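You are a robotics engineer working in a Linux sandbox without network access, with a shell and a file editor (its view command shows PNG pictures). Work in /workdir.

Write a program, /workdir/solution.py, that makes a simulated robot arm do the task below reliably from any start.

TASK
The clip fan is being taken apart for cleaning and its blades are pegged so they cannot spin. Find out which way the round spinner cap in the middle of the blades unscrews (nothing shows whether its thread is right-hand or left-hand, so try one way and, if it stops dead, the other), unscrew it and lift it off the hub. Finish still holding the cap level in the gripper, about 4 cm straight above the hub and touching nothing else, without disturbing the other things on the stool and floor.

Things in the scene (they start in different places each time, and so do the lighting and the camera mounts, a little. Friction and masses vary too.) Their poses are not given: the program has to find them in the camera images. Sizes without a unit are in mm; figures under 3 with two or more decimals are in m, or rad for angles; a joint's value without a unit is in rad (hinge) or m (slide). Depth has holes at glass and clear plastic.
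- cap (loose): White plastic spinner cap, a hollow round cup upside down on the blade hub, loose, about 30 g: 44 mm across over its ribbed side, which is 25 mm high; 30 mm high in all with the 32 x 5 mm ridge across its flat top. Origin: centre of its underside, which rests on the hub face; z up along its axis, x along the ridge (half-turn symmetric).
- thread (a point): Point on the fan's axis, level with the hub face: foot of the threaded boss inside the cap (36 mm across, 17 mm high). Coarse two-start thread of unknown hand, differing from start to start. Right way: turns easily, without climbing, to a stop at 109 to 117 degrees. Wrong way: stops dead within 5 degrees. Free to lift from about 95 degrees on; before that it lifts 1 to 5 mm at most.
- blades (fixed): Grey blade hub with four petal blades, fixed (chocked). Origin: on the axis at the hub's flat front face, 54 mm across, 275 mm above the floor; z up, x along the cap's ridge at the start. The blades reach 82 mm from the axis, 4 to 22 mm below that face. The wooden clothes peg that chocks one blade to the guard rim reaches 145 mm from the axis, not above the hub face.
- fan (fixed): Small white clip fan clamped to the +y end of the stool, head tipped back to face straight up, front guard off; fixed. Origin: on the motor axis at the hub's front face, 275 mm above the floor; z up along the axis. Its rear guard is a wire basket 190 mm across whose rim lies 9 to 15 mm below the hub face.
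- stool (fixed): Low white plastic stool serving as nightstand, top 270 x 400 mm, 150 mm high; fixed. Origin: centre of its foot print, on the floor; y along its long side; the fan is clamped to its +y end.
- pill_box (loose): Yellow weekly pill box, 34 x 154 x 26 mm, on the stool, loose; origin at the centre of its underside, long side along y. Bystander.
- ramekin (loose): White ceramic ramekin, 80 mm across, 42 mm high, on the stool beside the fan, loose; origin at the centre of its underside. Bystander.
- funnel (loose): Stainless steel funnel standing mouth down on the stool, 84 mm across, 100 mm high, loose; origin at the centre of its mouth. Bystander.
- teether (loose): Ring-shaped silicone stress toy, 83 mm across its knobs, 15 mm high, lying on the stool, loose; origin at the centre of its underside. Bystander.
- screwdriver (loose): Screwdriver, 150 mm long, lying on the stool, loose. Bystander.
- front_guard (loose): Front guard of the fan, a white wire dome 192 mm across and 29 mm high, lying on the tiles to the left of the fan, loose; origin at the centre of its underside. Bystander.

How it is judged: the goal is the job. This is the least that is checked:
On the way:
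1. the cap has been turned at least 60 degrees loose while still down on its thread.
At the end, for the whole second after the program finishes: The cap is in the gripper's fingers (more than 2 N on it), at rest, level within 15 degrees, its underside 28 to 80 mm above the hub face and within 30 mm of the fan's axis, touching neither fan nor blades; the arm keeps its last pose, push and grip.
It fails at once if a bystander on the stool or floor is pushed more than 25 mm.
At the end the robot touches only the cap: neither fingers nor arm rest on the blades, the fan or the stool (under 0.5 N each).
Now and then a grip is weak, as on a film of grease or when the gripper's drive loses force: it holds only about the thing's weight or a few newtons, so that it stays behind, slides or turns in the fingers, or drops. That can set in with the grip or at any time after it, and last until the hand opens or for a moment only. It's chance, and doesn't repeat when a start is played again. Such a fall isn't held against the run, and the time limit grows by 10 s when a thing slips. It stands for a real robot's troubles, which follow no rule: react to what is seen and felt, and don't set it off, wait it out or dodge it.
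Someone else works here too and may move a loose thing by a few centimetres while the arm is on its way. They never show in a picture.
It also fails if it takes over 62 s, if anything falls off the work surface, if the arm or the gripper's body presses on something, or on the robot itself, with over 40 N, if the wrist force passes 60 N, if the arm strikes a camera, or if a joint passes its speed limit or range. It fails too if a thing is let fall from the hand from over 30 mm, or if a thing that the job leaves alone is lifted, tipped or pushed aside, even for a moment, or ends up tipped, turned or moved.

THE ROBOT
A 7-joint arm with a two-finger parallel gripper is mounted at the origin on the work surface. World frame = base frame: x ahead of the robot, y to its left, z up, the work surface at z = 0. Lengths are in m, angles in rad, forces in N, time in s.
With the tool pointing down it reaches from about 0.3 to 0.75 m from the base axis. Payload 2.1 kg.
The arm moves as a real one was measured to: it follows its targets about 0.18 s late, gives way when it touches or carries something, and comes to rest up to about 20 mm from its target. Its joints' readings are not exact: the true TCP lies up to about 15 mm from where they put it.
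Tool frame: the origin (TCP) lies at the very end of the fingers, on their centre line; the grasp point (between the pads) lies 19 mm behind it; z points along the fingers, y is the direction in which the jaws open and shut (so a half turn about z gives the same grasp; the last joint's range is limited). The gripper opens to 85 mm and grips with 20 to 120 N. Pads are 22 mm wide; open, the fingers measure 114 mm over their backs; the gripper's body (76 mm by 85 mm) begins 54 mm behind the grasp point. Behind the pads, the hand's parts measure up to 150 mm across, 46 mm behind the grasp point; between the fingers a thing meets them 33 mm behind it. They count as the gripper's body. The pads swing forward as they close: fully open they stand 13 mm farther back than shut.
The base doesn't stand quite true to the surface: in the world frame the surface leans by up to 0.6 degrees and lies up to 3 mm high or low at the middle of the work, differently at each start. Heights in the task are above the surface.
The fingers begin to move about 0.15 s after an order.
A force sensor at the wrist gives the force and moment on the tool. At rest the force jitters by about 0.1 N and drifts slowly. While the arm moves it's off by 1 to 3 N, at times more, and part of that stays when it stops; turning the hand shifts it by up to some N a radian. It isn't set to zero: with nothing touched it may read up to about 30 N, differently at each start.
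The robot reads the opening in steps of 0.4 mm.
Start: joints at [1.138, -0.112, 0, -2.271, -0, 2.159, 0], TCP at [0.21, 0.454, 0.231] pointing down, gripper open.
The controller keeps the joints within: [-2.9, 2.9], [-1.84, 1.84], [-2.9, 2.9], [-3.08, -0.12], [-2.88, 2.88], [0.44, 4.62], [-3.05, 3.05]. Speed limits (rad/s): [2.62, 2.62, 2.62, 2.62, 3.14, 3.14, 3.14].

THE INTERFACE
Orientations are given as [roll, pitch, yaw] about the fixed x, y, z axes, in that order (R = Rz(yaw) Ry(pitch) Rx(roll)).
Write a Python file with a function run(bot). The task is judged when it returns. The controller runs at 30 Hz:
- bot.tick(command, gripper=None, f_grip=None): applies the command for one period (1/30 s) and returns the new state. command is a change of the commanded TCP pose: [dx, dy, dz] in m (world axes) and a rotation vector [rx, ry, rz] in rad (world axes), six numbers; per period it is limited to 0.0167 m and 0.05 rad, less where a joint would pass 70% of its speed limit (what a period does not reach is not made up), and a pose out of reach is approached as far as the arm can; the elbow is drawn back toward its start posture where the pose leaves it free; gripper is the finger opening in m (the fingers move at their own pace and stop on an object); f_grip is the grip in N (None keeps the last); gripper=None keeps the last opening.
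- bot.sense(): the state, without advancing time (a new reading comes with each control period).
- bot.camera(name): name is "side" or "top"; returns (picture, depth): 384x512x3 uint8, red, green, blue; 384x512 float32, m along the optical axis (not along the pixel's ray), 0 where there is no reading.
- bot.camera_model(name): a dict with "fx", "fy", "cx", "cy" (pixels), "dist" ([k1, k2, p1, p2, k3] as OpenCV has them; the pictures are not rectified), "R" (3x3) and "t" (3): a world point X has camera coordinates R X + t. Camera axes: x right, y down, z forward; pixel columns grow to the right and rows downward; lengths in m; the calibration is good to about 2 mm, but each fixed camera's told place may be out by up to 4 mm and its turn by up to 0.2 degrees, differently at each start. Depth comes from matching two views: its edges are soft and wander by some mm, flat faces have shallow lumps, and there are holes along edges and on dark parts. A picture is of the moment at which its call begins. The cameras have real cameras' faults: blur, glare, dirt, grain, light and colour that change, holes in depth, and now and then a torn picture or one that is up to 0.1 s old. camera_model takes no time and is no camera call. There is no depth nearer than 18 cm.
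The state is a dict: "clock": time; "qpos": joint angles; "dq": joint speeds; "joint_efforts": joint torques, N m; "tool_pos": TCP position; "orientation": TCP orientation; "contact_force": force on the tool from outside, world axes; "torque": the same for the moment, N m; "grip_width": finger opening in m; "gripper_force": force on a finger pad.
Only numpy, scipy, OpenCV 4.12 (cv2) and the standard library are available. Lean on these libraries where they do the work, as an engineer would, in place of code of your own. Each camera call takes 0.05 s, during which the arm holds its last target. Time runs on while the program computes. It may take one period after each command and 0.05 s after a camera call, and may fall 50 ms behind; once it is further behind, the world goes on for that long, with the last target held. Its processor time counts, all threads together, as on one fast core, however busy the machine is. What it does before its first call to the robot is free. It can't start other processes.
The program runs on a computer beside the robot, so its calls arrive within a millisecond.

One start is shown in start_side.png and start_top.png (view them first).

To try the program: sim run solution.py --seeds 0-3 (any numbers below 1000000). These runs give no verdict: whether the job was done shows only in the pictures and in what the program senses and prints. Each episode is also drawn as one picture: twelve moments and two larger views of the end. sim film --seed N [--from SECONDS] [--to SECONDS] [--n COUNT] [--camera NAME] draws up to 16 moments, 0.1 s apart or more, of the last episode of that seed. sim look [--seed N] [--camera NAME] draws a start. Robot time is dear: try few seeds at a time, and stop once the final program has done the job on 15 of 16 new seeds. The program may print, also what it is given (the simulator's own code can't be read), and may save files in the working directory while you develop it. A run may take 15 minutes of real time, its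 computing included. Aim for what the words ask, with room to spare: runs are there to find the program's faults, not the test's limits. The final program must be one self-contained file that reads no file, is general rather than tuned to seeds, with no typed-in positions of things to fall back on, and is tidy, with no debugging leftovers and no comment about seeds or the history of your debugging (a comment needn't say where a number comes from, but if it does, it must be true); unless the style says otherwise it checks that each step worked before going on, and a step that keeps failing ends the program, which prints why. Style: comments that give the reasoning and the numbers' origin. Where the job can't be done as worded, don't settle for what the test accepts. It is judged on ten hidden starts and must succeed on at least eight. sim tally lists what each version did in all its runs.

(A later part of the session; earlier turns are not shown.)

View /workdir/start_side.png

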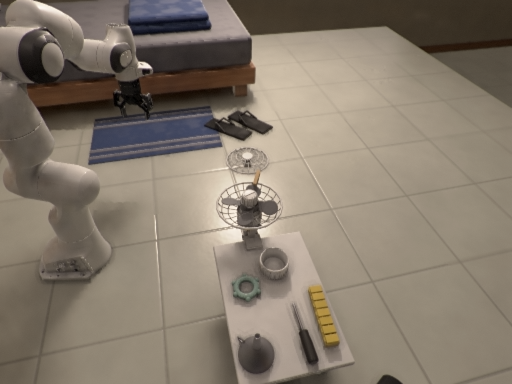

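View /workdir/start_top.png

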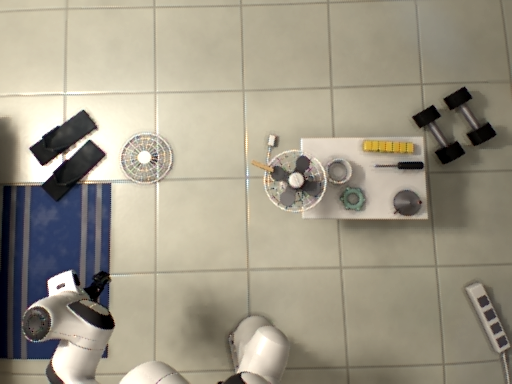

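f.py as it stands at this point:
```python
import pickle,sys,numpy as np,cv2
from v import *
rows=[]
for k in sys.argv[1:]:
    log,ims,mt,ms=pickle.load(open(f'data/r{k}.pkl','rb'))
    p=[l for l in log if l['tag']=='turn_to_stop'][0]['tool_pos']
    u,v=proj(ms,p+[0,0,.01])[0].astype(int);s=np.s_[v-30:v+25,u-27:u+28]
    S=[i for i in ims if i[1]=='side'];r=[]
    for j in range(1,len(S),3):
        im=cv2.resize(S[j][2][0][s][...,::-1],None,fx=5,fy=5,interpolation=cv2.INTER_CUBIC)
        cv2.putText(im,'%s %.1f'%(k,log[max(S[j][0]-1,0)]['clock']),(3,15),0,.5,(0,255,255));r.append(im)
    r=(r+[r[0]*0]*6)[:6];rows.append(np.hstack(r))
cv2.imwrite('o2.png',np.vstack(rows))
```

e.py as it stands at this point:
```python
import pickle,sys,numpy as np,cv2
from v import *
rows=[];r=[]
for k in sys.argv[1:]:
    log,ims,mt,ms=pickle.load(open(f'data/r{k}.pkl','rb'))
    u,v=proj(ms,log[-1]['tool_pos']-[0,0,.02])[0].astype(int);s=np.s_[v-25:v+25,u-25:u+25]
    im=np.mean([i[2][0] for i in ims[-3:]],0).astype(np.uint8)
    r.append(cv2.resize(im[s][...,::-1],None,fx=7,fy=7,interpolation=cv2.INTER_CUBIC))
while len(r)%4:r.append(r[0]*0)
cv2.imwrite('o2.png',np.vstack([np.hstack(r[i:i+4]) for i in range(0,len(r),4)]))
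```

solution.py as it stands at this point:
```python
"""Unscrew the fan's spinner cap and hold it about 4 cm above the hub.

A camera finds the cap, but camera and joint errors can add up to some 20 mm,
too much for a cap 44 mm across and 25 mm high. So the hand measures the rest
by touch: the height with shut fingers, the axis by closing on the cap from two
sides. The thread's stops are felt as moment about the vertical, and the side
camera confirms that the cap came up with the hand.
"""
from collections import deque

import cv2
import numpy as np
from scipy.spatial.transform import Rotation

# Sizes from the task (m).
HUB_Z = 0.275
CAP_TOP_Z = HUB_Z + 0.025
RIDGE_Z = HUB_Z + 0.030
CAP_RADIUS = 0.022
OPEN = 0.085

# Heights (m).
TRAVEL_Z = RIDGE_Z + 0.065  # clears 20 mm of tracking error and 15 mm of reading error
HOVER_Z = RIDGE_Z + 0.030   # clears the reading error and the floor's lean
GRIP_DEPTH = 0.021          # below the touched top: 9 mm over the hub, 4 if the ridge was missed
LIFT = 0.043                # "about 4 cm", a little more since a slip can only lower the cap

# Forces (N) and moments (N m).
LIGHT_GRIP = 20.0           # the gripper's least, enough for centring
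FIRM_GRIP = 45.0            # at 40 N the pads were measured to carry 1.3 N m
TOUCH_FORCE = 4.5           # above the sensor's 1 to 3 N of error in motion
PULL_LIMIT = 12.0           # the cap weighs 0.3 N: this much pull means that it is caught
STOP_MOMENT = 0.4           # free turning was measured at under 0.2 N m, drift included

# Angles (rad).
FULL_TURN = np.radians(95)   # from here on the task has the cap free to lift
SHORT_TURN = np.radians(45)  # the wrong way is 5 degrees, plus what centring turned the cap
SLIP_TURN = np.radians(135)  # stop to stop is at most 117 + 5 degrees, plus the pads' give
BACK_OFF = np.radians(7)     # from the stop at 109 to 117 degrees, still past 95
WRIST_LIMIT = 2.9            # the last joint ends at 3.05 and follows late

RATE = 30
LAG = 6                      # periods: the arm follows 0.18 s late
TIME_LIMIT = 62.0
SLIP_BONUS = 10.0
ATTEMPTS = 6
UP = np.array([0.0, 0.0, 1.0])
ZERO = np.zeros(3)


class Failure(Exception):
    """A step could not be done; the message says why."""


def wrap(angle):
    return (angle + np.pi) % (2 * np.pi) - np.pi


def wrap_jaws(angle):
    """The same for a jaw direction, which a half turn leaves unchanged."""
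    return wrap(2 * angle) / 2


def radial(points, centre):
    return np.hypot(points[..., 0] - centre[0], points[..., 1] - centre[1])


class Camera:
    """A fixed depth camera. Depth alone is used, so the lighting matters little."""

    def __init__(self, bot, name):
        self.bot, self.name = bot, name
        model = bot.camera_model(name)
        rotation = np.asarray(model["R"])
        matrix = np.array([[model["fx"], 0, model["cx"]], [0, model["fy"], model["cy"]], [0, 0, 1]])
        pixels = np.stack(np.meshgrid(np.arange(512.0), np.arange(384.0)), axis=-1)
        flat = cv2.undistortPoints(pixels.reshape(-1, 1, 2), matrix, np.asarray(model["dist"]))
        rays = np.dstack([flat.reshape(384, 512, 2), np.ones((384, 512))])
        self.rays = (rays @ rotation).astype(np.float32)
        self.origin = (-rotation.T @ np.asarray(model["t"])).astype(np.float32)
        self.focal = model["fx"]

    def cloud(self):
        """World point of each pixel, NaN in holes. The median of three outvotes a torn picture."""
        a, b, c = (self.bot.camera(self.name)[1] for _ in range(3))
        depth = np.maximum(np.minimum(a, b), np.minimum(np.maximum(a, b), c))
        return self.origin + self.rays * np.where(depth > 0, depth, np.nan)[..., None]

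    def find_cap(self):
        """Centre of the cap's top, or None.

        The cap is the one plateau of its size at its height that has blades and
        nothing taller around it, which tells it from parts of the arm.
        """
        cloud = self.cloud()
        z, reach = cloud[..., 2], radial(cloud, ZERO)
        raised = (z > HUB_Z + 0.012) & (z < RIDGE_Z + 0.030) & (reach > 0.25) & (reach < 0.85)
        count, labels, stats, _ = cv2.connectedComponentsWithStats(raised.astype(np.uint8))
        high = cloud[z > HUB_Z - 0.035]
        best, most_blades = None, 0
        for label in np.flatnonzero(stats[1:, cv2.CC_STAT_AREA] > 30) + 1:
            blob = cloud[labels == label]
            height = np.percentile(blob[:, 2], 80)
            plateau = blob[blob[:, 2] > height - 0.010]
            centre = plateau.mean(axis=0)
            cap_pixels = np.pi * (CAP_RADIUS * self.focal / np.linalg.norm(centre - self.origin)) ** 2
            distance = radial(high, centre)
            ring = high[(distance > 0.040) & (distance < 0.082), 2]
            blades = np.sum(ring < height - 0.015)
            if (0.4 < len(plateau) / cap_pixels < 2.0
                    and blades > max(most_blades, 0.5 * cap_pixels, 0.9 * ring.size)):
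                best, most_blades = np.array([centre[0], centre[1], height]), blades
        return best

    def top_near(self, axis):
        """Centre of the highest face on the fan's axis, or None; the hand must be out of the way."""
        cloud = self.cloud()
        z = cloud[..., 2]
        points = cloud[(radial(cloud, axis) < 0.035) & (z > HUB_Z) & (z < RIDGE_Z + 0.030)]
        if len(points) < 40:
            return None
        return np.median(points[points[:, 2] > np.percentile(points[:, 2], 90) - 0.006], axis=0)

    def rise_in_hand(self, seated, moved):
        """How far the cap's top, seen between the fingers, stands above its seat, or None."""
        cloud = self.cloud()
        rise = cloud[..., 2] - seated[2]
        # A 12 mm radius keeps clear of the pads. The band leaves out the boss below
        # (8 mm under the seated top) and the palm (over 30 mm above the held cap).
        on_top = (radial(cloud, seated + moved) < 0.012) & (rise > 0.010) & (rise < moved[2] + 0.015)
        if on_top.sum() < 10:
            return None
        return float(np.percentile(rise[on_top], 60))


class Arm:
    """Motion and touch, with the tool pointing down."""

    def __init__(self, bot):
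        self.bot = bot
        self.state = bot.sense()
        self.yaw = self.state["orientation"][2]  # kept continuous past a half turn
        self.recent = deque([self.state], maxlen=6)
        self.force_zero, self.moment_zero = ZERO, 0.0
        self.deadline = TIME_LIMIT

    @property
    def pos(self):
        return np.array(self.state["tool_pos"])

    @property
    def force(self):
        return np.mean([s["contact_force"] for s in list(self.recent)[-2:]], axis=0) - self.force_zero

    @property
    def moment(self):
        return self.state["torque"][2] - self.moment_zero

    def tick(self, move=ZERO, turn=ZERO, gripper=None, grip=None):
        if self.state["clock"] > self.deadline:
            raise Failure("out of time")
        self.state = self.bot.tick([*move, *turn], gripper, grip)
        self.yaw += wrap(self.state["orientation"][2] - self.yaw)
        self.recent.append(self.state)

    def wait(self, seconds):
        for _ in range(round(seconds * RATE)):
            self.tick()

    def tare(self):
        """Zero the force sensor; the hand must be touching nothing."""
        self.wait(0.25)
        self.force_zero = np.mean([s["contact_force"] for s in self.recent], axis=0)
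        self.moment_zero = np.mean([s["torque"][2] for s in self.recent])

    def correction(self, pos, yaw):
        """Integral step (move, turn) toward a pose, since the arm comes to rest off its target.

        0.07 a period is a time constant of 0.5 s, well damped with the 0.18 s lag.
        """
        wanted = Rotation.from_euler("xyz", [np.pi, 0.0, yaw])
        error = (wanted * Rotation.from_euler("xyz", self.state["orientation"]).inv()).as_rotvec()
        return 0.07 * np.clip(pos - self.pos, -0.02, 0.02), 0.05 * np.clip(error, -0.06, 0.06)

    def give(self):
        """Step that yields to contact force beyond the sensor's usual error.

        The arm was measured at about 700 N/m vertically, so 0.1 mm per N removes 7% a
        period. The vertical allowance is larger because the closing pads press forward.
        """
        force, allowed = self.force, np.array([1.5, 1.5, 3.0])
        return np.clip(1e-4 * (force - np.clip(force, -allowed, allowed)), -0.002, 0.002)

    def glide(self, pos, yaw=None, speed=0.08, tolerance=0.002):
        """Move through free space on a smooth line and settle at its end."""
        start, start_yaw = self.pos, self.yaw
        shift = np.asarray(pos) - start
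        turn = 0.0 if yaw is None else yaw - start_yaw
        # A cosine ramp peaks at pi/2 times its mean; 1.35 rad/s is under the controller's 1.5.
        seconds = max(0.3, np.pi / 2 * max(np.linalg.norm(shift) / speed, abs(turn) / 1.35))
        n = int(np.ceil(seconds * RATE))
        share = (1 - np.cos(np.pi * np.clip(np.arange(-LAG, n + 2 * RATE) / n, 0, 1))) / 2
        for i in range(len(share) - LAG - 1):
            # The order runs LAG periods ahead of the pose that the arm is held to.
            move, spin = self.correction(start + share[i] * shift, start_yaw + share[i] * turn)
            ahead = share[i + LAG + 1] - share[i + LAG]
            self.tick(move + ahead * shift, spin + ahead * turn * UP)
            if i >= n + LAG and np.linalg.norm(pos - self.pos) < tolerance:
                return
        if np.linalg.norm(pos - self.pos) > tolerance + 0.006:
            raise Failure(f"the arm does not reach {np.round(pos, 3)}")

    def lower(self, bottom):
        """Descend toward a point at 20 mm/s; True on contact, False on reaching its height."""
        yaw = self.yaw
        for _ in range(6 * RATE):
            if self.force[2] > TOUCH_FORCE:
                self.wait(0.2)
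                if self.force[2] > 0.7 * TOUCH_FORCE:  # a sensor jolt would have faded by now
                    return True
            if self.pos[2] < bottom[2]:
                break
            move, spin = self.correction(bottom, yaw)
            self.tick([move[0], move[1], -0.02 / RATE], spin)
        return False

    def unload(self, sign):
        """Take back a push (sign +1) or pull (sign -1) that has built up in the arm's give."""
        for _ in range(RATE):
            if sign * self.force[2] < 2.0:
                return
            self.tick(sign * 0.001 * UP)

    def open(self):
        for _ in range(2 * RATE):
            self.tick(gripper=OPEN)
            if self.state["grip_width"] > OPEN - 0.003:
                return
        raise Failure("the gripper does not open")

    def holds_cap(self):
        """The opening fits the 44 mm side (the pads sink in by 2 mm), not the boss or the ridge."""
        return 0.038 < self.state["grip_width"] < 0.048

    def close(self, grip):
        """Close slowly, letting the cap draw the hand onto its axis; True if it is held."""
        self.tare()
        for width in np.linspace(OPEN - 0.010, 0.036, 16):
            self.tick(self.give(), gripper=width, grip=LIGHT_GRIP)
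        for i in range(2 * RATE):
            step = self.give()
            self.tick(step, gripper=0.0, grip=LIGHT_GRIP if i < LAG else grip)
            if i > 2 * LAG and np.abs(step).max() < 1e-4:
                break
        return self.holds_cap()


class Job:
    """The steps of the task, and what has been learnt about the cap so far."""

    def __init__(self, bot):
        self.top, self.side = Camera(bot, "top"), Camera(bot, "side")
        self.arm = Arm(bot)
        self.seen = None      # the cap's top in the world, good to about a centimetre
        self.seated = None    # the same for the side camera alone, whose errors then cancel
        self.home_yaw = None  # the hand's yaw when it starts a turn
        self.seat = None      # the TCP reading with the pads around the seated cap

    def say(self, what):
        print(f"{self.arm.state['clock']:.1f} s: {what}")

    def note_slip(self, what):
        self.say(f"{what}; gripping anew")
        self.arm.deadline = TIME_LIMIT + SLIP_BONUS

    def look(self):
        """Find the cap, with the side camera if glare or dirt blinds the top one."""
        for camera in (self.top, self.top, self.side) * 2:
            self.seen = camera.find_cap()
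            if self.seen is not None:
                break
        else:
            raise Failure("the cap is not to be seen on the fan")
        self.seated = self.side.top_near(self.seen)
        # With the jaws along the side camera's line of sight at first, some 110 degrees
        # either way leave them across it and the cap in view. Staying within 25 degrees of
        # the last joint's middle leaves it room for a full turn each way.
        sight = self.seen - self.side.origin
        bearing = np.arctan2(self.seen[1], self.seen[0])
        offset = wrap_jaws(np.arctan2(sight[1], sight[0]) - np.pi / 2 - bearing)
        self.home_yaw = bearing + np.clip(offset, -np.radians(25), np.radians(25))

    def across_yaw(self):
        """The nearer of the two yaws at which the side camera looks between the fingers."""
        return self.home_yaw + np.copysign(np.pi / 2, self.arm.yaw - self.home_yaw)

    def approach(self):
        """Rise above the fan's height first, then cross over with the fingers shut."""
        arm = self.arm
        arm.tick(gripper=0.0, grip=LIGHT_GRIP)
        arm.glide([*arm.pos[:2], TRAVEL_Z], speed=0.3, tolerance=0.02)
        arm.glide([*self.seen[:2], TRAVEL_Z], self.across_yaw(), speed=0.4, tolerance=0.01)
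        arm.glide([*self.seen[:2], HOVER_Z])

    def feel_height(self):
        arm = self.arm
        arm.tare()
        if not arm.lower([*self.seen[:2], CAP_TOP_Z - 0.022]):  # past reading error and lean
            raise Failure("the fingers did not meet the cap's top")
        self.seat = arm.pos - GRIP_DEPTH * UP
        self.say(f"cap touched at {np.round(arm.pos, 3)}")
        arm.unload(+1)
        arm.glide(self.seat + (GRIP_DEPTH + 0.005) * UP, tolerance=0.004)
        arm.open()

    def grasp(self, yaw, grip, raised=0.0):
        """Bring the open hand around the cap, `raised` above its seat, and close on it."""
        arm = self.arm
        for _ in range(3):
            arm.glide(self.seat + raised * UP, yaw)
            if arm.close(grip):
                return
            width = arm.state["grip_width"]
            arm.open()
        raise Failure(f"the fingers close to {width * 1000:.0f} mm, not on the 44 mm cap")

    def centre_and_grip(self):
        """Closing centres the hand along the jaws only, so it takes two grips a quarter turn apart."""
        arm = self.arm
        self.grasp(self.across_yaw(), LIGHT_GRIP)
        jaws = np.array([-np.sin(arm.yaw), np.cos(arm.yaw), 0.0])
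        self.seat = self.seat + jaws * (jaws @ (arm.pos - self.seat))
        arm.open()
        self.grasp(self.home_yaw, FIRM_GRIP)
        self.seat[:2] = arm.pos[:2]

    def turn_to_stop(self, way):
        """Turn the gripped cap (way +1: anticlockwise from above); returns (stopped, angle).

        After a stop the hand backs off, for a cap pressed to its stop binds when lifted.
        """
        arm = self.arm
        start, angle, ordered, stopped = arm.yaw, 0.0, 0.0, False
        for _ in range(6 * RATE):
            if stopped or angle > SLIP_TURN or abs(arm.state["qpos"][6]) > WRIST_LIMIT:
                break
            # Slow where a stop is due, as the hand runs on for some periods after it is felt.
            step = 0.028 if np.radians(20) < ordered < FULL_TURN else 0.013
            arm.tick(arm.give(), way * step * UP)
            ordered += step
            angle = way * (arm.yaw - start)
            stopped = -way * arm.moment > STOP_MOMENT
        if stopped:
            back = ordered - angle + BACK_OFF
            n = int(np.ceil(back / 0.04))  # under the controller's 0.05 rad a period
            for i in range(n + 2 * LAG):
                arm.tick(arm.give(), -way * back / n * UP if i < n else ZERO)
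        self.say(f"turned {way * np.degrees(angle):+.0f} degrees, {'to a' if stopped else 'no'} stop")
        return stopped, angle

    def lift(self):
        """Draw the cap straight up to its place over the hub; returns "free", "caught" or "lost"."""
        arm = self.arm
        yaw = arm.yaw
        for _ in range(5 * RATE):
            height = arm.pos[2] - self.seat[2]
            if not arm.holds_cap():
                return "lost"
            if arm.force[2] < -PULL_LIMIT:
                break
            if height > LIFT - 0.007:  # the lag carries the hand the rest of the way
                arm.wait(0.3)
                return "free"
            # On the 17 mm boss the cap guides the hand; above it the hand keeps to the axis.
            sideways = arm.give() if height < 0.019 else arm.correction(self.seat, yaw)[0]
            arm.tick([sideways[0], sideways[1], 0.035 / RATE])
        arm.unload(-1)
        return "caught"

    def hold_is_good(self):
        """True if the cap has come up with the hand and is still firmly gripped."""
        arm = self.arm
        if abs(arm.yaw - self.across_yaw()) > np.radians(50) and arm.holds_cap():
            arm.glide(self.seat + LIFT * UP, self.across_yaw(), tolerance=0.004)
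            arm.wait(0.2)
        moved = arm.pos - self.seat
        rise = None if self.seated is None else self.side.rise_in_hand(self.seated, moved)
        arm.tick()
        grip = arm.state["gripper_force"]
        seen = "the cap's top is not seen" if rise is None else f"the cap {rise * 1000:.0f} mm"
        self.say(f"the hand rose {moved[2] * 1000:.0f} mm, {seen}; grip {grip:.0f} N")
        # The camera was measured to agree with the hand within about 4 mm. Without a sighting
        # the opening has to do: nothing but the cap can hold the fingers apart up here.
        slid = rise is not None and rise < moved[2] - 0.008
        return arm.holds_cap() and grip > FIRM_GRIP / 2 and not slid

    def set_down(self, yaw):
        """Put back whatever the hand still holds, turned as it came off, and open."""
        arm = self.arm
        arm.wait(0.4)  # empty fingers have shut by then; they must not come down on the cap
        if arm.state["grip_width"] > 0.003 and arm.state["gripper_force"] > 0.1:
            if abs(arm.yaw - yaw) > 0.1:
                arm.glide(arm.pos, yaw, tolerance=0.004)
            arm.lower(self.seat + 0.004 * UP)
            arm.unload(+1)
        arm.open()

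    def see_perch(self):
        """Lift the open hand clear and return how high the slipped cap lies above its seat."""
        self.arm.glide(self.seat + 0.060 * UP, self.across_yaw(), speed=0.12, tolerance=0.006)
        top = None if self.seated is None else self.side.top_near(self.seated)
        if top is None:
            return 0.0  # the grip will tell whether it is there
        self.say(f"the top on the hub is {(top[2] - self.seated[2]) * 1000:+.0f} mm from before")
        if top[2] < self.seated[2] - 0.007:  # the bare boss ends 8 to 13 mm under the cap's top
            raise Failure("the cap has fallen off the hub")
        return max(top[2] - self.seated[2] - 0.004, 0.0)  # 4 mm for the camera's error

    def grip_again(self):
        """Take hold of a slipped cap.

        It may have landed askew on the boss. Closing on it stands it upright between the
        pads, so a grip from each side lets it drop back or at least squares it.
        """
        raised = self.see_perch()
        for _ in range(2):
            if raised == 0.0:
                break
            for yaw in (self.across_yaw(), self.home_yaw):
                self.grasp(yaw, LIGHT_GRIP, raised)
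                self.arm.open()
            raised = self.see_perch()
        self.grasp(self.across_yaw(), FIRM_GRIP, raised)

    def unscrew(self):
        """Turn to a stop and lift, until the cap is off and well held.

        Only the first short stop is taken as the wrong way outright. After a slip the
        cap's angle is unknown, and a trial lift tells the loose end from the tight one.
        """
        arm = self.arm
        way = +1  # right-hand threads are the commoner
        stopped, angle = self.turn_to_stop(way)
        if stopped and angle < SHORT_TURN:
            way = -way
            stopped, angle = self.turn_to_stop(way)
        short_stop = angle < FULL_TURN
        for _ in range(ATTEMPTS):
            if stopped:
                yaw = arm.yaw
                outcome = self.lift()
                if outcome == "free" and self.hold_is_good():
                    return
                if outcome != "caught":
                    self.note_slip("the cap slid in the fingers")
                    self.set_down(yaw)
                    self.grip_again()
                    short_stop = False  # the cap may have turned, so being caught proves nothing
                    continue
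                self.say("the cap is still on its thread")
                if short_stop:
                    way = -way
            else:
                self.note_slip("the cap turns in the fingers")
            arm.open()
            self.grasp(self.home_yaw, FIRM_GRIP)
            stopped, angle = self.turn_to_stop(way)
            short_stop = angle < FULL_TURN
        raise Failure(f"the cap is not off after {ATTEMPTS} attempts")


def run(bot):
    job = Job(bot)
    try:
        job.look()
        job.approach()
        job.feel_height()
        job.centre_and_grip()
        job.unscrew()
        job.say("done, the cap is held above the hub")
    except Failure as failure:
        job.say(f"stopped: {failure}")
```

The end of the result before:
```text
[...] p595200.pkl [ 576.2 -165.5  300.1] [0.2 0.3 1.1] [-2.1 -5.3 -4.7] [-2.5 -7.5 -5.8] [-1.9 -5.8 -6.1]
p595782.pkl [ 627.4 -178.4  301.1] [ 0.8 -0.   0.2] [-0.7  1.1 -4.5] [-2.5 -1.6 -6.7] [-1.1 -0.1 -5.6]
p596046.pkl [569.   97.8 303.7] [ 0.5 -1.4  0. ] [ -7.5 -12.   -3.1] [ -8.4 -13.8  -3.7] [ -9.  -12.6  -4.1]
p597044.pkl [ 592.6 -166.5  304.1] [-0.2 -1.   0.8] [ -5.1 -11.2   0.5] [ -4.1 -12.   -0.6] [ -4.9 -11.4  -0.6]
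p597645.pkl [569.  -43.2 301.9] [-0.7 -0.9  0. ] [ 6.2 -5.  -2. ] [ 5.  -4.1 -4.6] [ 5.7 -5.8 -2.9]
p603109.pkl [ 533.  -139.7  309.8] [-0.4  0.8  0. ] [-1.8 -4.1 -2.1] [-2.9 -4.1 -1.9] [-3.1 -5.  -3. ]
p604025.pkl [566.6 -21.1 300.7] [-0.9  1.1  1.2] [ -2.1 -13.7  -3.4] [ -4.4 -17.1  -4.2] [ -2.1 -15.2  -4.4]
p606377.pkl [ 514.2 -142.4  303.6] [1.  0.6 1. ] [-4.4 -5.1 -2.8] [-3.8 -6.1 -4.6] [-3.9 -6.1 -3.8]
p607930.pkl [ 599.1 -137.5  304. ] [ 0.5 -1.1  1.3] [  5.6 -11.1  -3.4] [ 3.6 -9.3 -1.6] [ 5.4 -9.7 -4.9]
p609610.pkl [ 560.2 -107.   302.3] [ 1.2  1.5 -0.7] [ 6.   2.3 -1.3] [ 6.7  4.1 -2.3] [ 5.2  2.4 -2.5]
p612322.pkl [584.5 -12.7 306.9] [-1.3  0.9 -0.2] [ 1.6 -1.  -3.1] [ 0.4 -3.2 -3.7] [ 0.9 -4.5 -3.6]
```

```bash
cd /workdir; sed -i 's/        self.seat\[:2\] = arm.pos\[:2\]/        self.seat = arm.pos/' solution.py
cat > inj_turn.txt <<'E'

def inject(s,tag,c,g,f):
    if tag=='turn_to_stop' and not hasattr(s,'n'): s.n=1
    if getattr(s,'n',0)==1:
        if g is not None and g>.08: s.n=2
        else: g=0.0455
    return c,g,f
E
cat > inj_stay.txt <<'E'

def inject(s,tag,c,g,f):
    st=s.log[-1] if s.log else None
    if tag=='lift' and not hasattr(s,'z0'): s.z0=st['tool_pos'][2];s.n=0
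    if getattr(s,'n',1)==0:
        g=0.0455
        if st['tool_pos'][2]>s.z0+ZZ: g=0.0;s.n=1
    return c,g,f
E
cat solution.py wrap.txt inj_drop.txt > dev.py; sim run dev.py --seeds 6-9 | grep -v drawn
cat solution.py wrap.txt inj_turn.txt > dev.py; sim run dev.py --seeds 0-1| grep -v drawn
(cat solution.py wrap.txt inj_stay.txt; echo ZZ=0.005) > dev.py; sim run dev.py --seeds 10| grep -v drawn
(cat solution.py wrap.txt inj_stay.txt; echo ZZ=0.011) > dev.py; sim run dev.py --seeds 11| grep -v drawn
```

```text
seed 6: ran (40.3 s, 0.05 s of it while the program computed)
  peaks (forces smoothed over 0.04 s; joint_speed as a share of its limit): {'wrist_N': 7.12, 'joint_speed': 0.42}
  printed:
    7.6 s: cap touched at [ 0.604 -0.091  0.315]
    16.7 s: turned +8 degrees, to a stop
    20.8 s: turned -115 degrees, to a stop
    22.6 s: the hand rose 44 mm, the cap 14 mm; grip 0 N
    22.6 s: the cap slid in the fingers; gripping anew
    24.4 s: the top on the hub is +10 mm from before
    33.5 s: the top on the hub is +1 mm from before
    38.8 s: the hand rose 43 mm, the cap 43 mm; grip 48 N
    38.8 s: done, the cap is held above the hub
    log 60427
seed 7: ran (47.86 s, 0.06 s of it while the program computed)
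  peaks (forces smoothed over 0.04 s; joint_speed as a share of its limit): {'wrist_N': 6.61, 'joint_speed': 0.43}
  printed:
    6.5 s: cap touched at [0.586 0.065 0.315]
    19.5 s: turned +122 degrees, to a stop
    21.3 s: the hand rose 44 mm, the cap 14 mm; grip 0 N
    21.3 s: the cap slid in the fingers; gripping anew
    23.2 s: the top on the hub is +9 mm from before
    32.4 s: the top on the hub is +9 mm from before
    41.5 s: the top on the hub is -1 mm from before
    46.4 s: the hand rose 45 mm, the cap 49 mm; grip 46 N
    46.4 s: done, the cap is held above the hub
    log 59996
seed 8: ran (28.38 s, 0.05 s of it while the program computed)
  peaks (forces smoothed over 0.04 s; joint_speed as a share of its limit): {'wrist_N': 6.78, 'joint_speed': 0.42}
  printed:
    6.5 s: cap touched at [0.536 0.087 0.309]
    18.4 s: turned +117 degrees, to a stop
    20.3 s: the hand rose 44 mm, the cap's top is not seen; grip 0 N
    20.3 s: the cap slid in the fingers; gripping anew
    22.1 s: the top on the hub is -0 mm from before
    26.9 s: the hand rose 44 mm, the cap 46 mm; grip 46 N
    26.9 s: done, the cap is held above the hub
    log 59439
seed 9: ran (48.79 s, 0.06 s of it while the program computed)
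  peaks (forces smoothed over 0.04 s; joint_speed as a share of its limit): {'wrist_N': 5.67, 'joint_speed': 0.43}
  printed:
    7.1 s: cap touched at [ 0.581 -0.101  0.312]
    16.2 s: turned +10 degrees, to a stop
    20.7 s: turned -122 degrees, to a stop
    22.6 s: the hand rose 44 mm, the cap 15 mm; grip 0 N
    22.6 s: the cap slid in the fingers; gripping anew
    24.4 s: the top on the hub is +11 mm from before
    33.8 s: the top on the hub is +12 mm from before
    42.8 s: the top on the hub is +10 mm from before
    47.3 s: the hand rose 44 mm, the cap 46 mm; grip 46 N
    47.3 s: done, the cap is held above the hub
    log 60863
4 run
seed 0: ran (38.23 s)
  peaks (forces smoothed over 0.04 s; joint_speed as a share of its limit): {'wrist_N': 14.93, 'joint_speed': 0.43}
  printed:
    7.6 s: cap touched at [ 0.641 -0.118  0.315]
    19.9 s: turned +135 degrees, no stop
    19.9 s: the cap turns in the fingers; gripping anew
    25.8 s: turned +5 degrees, to a stop
    27.7 s: the cap is still on its thread
    35.0 s: turned -120 degrees, to a stop
    36.8 s: the hand rose 45 mm, the cap 45 mm; grip 46 N
    36.8 s: done, the cap is held above the hub
    log 60174
seed 1: ran (31.5 s)
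  peaks (forces smoothed over 0.04 s; joint_speed as a share of its limit): {'wrist_N': 7.67, 'joint_speed': 0.42}
  printed:
    7.6 s: cap touched at [0.502 0.076 0.312]
    20.1 s: turned +135 degrees, no stop
    20.1 s: the cap turns in the fingers; gripping anew
    26.0 s: turned +5 degrees, to a stop
    30.1 s: the hand rose 44 mm, the cap 42 mm; grip 48 N
    30.1 s: done, the cap is held above the hub
    log 59885
2 run
seed 10: ran (31.22 s)
  peaks (forces smoothed over 0.04 s; joint_speed as a share of its limit): {'wrist_N': 7.22, 'joint_speed': 0.41}
  printed:
    7.7 s: cap touched at [ 0.634 -0.128  0.314]
    20.8 s: turned +125 degrees, to a stop
    21.5 s: the cap slid in the fingers; gripping anew
    25.0 s: the top on the hub is -1 mm from before
    29.8 s: the hand rose 44 mm, the cap 43 mm; grip 46 N
    29.8 s: done, the cap is held above the hub
    log 57480
1 run
seed 11: ran (28.25 s)
  peaks (forces smoothed over 0.04 s; joint_speed as a share of its limit): {'wrist_N': 7.44, 'joint_speed': 0.43}
  printed:
    7.0 s: cap touched at [ 0.552 -0.047  0.309]
    19.2 s: turned +120 degrees, to a stop
    20.1 s: the cap slid in the fingers; gripping anew
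    22.0 s: the top on the hub is -0 mm from before
    26.8 s: the hand rose 44 mm, the cap 44 mm; grip 46 N
    26.8 s: done, the cap is held above the hub
    log 59836
1 run
```

```bash
cd /workdir; python f.py 60427 59996 60863 57480 59836; cp o2.png o3.png; python e.py 60427 59996 59439 60863 60174 59885 57480 59836; python pl.py data/r57480.pkl o.png 19
```

View /workdir/o3.png

View /workdir/o2.png

View /workdir/o.png

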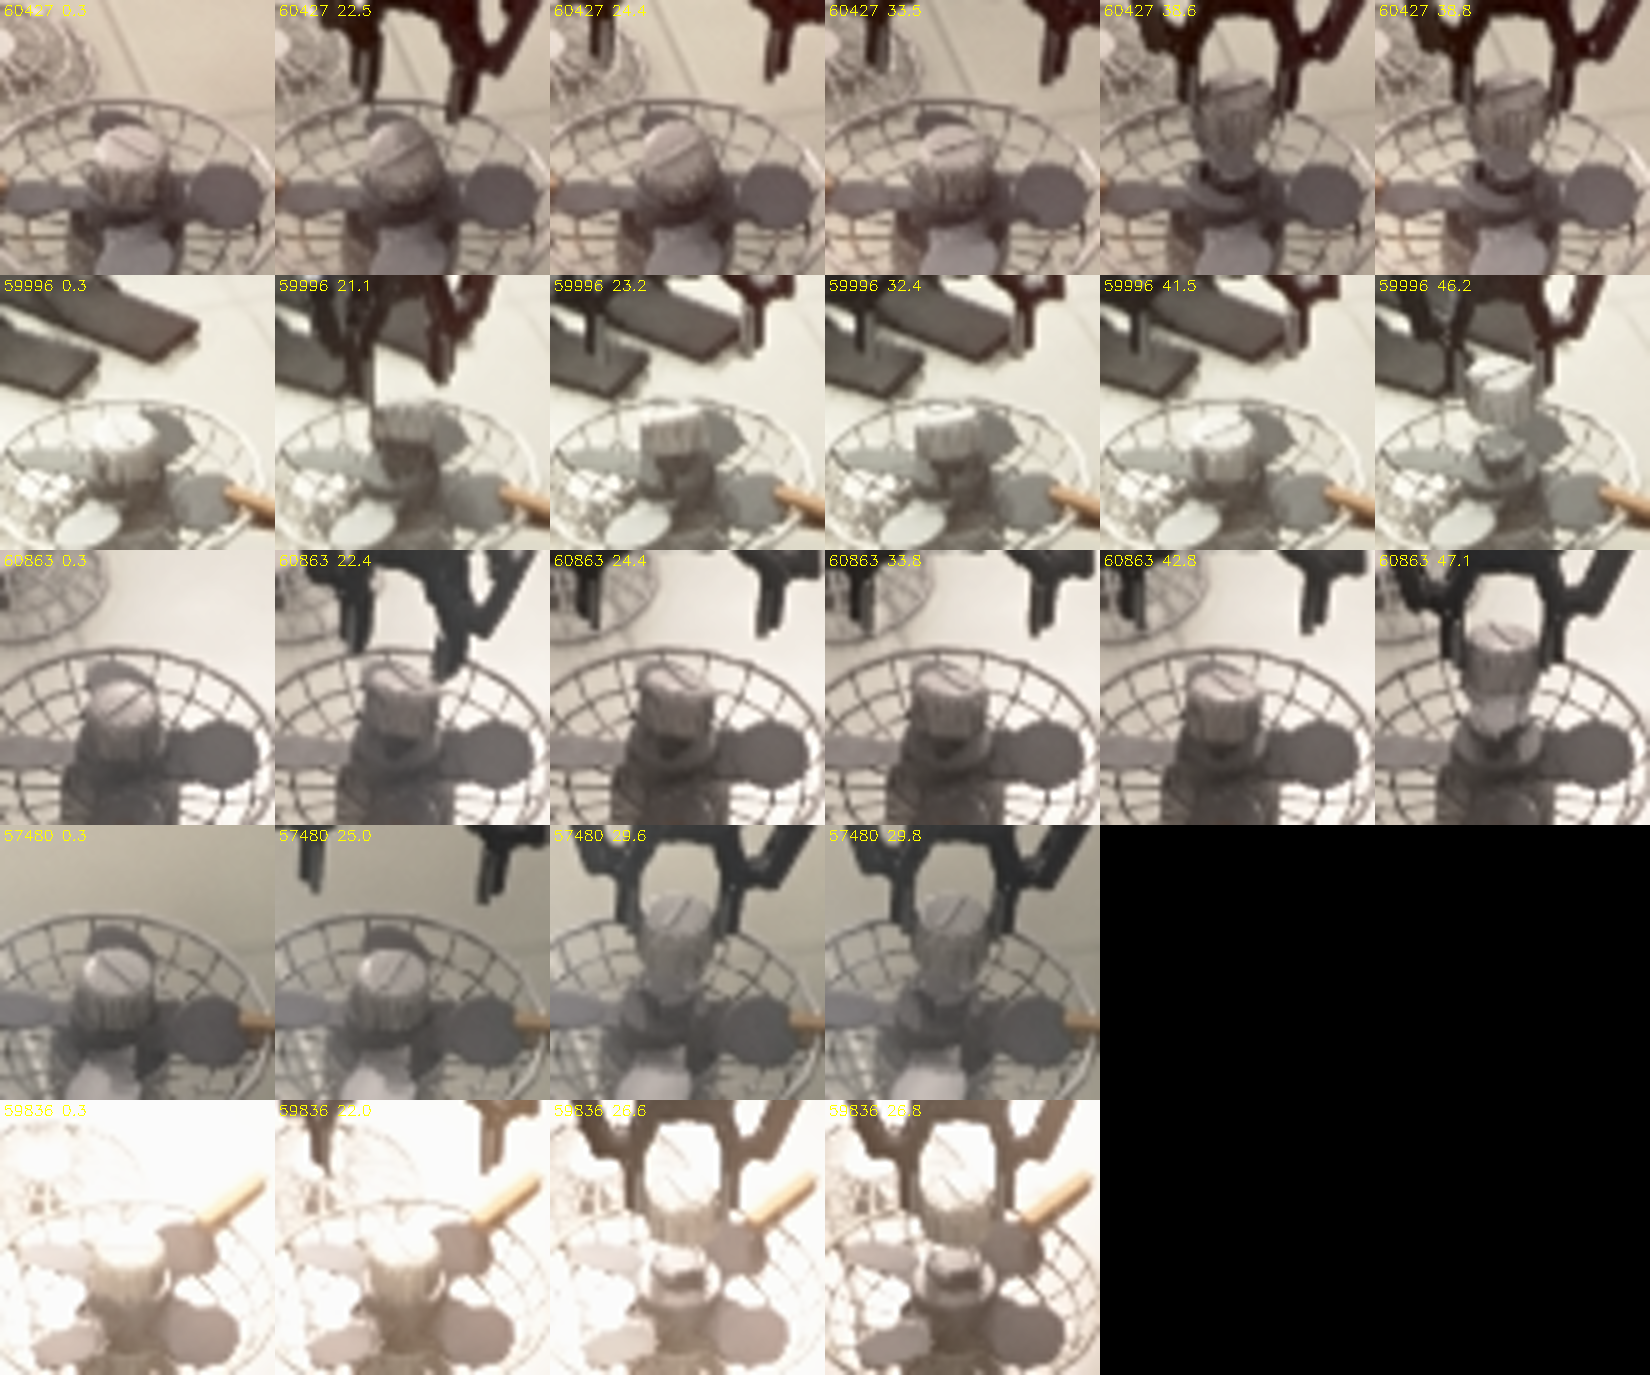

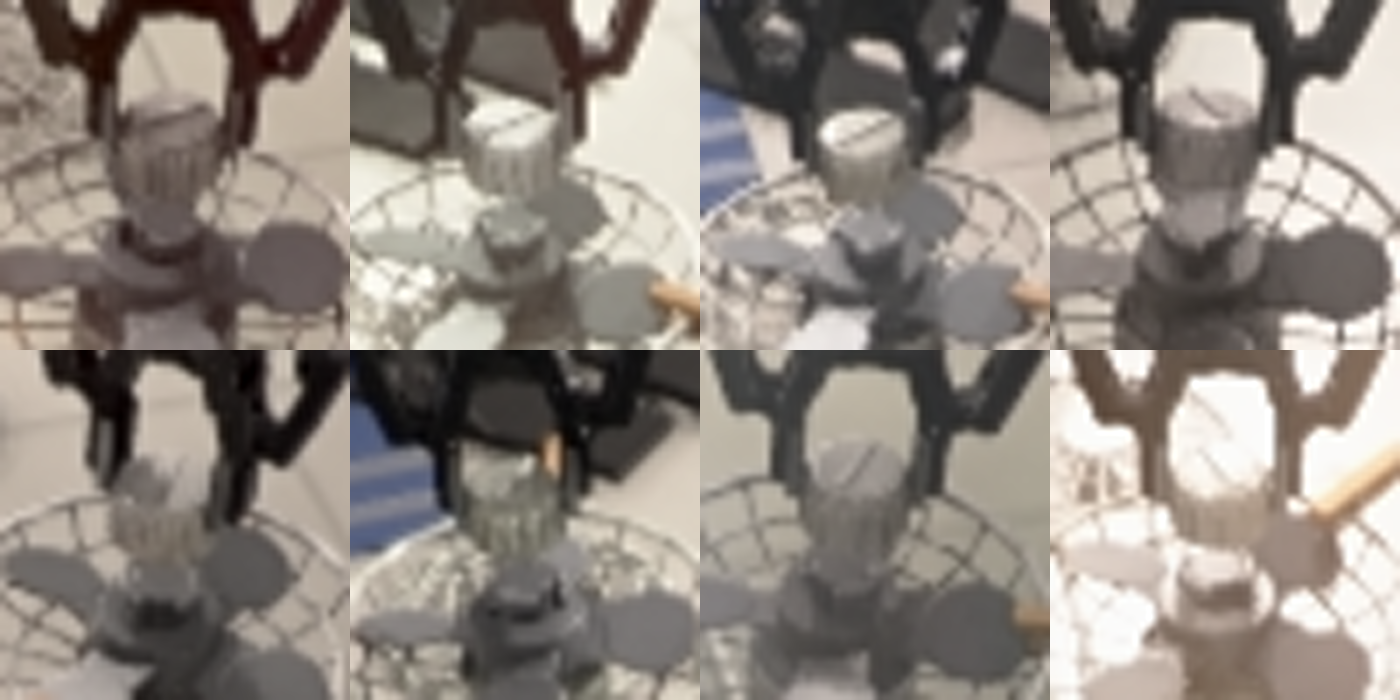

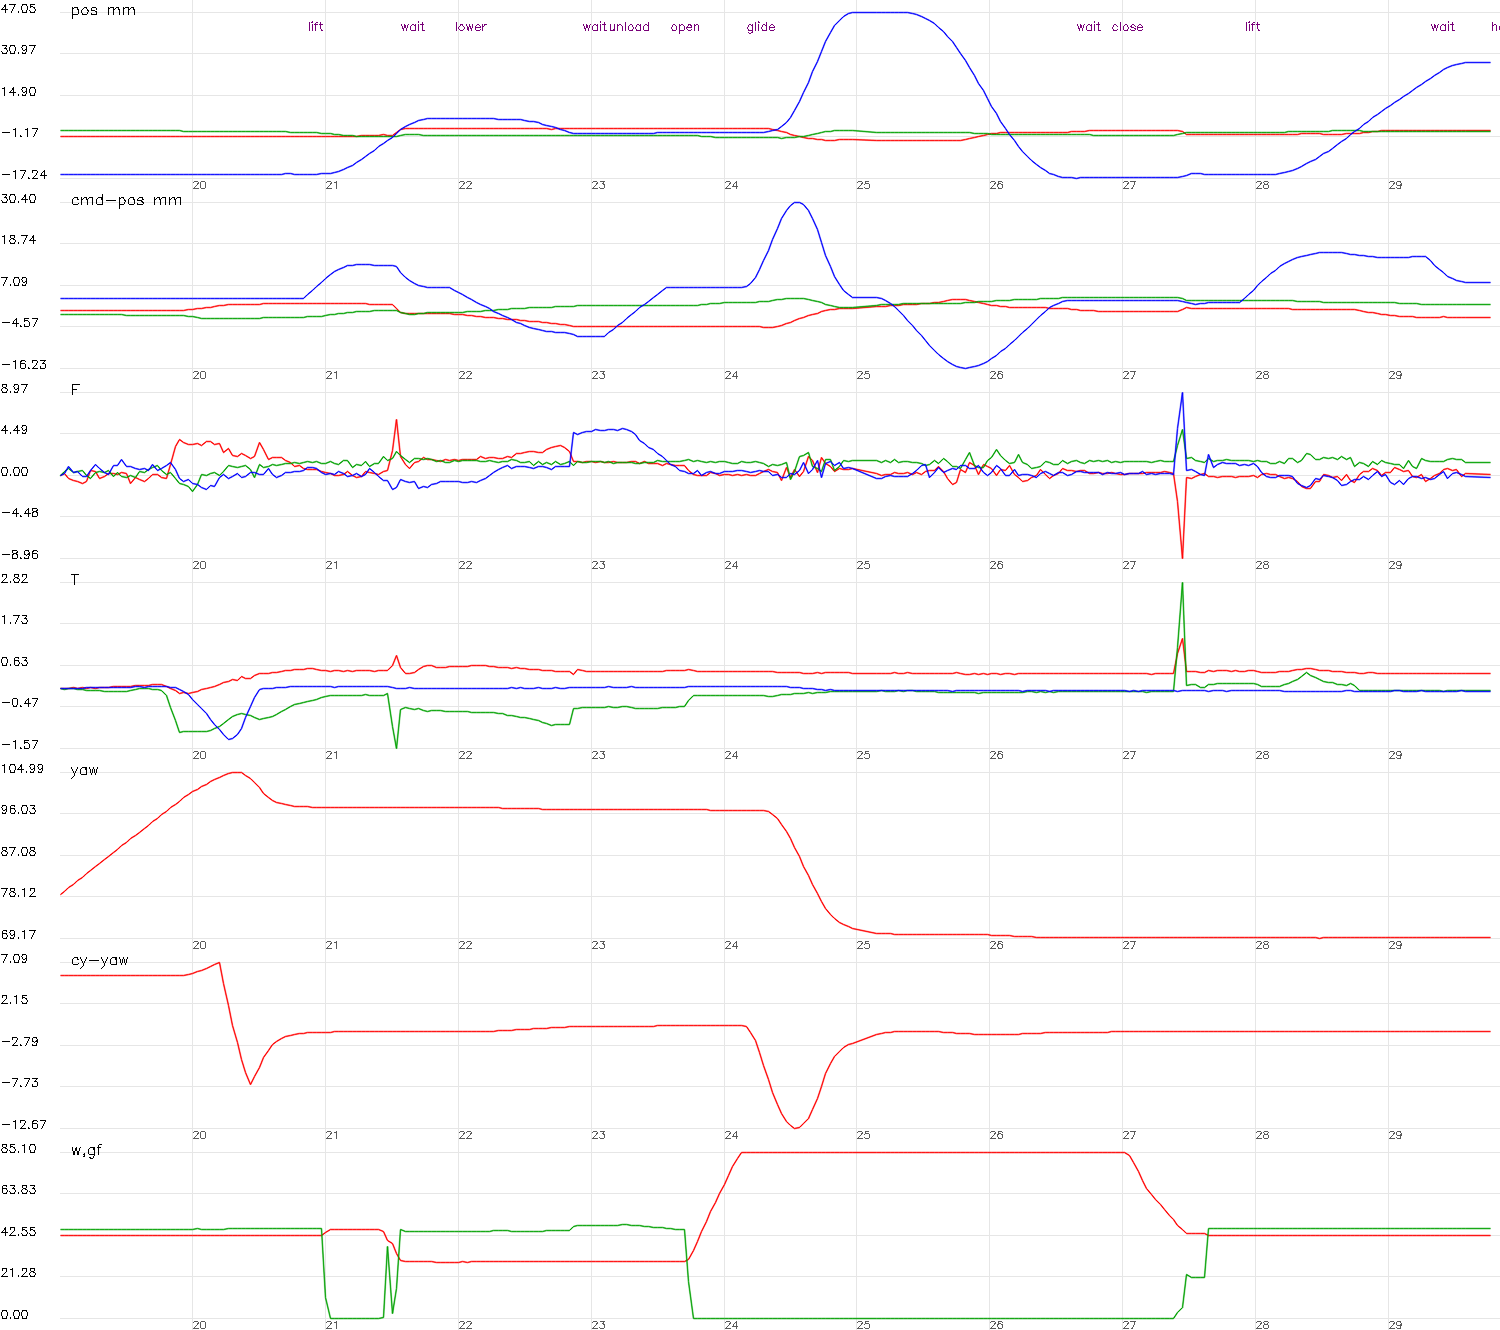

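```bash
cd /workdir; python - <<'E'
s=open('solution.py').read()
def r(a,b):
    global s
    assert s.count(a)==1,a
    s=s.replace(a,b)
r("GRIP_DEPTH = 0.021          # below the touched top: 9 mm over the hub, 4 if the ridge was missed","GRIP_DEPTH = 0.023          # below the touched top: 7 mm over the hub, 2 if the ridge was missed")
r("count, labels, stats, _ =","_, labels, stats, _ =")
r("(over 30 mm above the held cap)","(some 30 mm above the held cap)")
r('''        self.say(f"the top on the hub is {(top[2] - self.seated[2]) * 1000:+.0f} mm from before")
        if top[2] < self.seated[2] - 0.007:  # the bare boss ends 8 to 13 mm under the cap's top
            raise Failure("the cap has fallen off the hub")
        return max(top[2] - self.seated[2] - 0.004, 0.0)  # 4 mm for the camera's error''',
'''        rise = top[2] - self.seated[2]
        if rise < -0.007:  # the bare boss ends 8 mm under the cap's top, 13 under its ridge
            raise Failure("the cap has fallen off the hub")
        return max(rise - 0.004, 0.0)  # 4 mm for the camera's error''')
open('solution.py','w').write(s)
import pickle,glob,numpy as np
for f in glob.glob('data/r*.pkl'):
    log=pickle.load(open(f,'rb'))[0]
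    i=[k for k,l in enumerate(log) if l['tag']=='turn_to_stop'];z=np.mean([l['torque'][2] for l in log[i[0]-45:i[0]-40]])
    y=np.unwrap([l['orientation'][2] for l in log]);T=[abs(log[k]['torque'][2]-z) for k in i if .5<abs(y[k]-y[i[0]])<1.6]
    print(f,round(max(T),2),round(max(abs(l['qpos'][6]) for l in log),2))
E
sim run solution.py --seeds 1000-1007 | grep -v drawn
```

```text
data/r59885.pkl 0.03 2.12
data/r60863.pkl 0.07 2.2
data/r60772.pkl 0.07 1.85
data/r59439.pkl 0.03 1.73
data/r60427.pkl 0.27 2.17
data/r57883.pkl 0.05 2.12
data/r60174.pkl 0.14 2.32
data/r57480.pkl 0.59 2.02
data/r59836.pkl 0.03 1.96
data/r59996.pkl 0.11 1.77
data/r59051.pkl 0.39 2.35
data/r60150.pkl 0.06 2.2
seed 1000: ran (23.75 s)
  peaks (forces smoothed over 0.04 s; joint_speed as a share of its limit): {'wrist_N': 5.37, 'joint_speed': 0.41}
  printed:
    6.9 s: cap touched at [ 0.594 -0.015  0.311]
    16.2 s: turned +12 degrees, to a stop
    20.6 s: turned -121 degrees, to a stop
    22.4 s: the hand rose 44 mm, the cap 42 mm; grip 46 N
    22.4 s: done, the cap is held above the hub
seed 1001: ran (22.95 s)
  peaks (forces smoothed over 0.04 s; joint_speed as a share of its limit): {'wrist_N': 5.78, 'joint_speed': 0.43}
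  printed:
    7.5 s: cap touched at [ 0.506 -0.191  0.31 ]
    19.7 s: turned +121 degrees, to a stop
    21.6 s: the hand rose 45 mm, the cap 45 mm; grip 46 N
    21.6 s: done, the cap is held above the hub
seed 1002: ran (22.35 s)
  peaks (forces smoothed over 0.04 s; joint_speed as a share of its limit): {'wrist_N': 5.47, 'joint_speed': 0.43}
  printed:
    6.9 s: cap touched at [ 0.554 -0.089  0.313]
    19.1 s: turned +119 degrees, to a stop
    21.1 s: the hand rose 45 mm, the cap 46 mm; grip 46 N
    21.1 s: done, the cap is held above the hub
seed 1003: ran (22.78 s)
  peaks (forces smoothed over 0.04 s; joint_speed as a share of its limit): {'wrist_N': 6.74, 'joint_speed': 0.43}
  printed:
    7.2 s: cap touched at [ 0.532 -0.11   0.309]
    19.5 s: turned +119 degrees, to a stop
    21.5 s: the hand rose 45 mm, the cap 46 mm; grip 46 N
    21.5 s: done, the cap is held above the hub
seed 1004: ran (30.78 s)
  peaks (forces smoothed over 0.04 s; joint_speed as a share of its limit): {'wrist_N': 5.8, 'joint_speed': 0.43}
  printed:
    7.3 s: cap touched at [ 0.542 -0.159  0.31 ]
    19.6 s: turned +136 degrees, no stop
    19.6 s: the cap turns in the fingers; gripping anew
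    25.5 s: turned +4 degrees, to a stop
    29.5 s: the hand rose 44 mm, the cap 47 mm; grip 47 N
    29.5 s: done, the cap is held above the hub
seed 1005: ran (23.12 s)
  peaks (forces smoothed over 0.04 s; joint_speed as a share of its limit): {'wrist_N': 5.8, 'joint_speed': 0.42}
  printed:
    6.5 s: cap touched at [0.533 0.07  0.311]
    15.5 s: turned +5 degrees, to a stop
    19.9 s: turned -121 degrees, to a stop
    21.8 s: the hand rose 45 mm, the cap 48 mm; grip 46 N
    21.8 s: done, the cap is held above the hub
seed 1006: ran (37.38 s)
  peaks (forces smoothed over 0.04 s; joint_speed as a share of its limit): {'wrist_N': 14.7, 'joint_speed': 0.43}
  printed:
    6.9 s: cap touched at [ 0.587 -0.019  0.313]
    19.6 s: turned +135 degrees, no stop
    19.6 s: the cap turns in the fingers; gripping anew
    25.5 s: turned +7 degrees, to a stop
    27.5 s: the cap is still on its thread
    34.2 s: turned -122 degrees, to a stop
    36.1 s: the hand rose 43 mm, the cap 46 mm; grip 46 N
    36.1 s: done, the cap is held above the hub
seed 1007: ran (21.98 s)
  peaks (forces smoothed over 0.04 s; joint_speed as a share of its limit): {'wrist_N': 5.64, 'joint_speed': 0.43}
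  printed:
    6.7 s: cap touched at [0.561 0.038 0.31 ]
    18.8 s: turned +116 degrees, to a stop
    20.7 s: the hand rose 44 mm, the cap 44 mm; grip 46 N
    20.7 s: done, the cap is held above the hub
8 run
```

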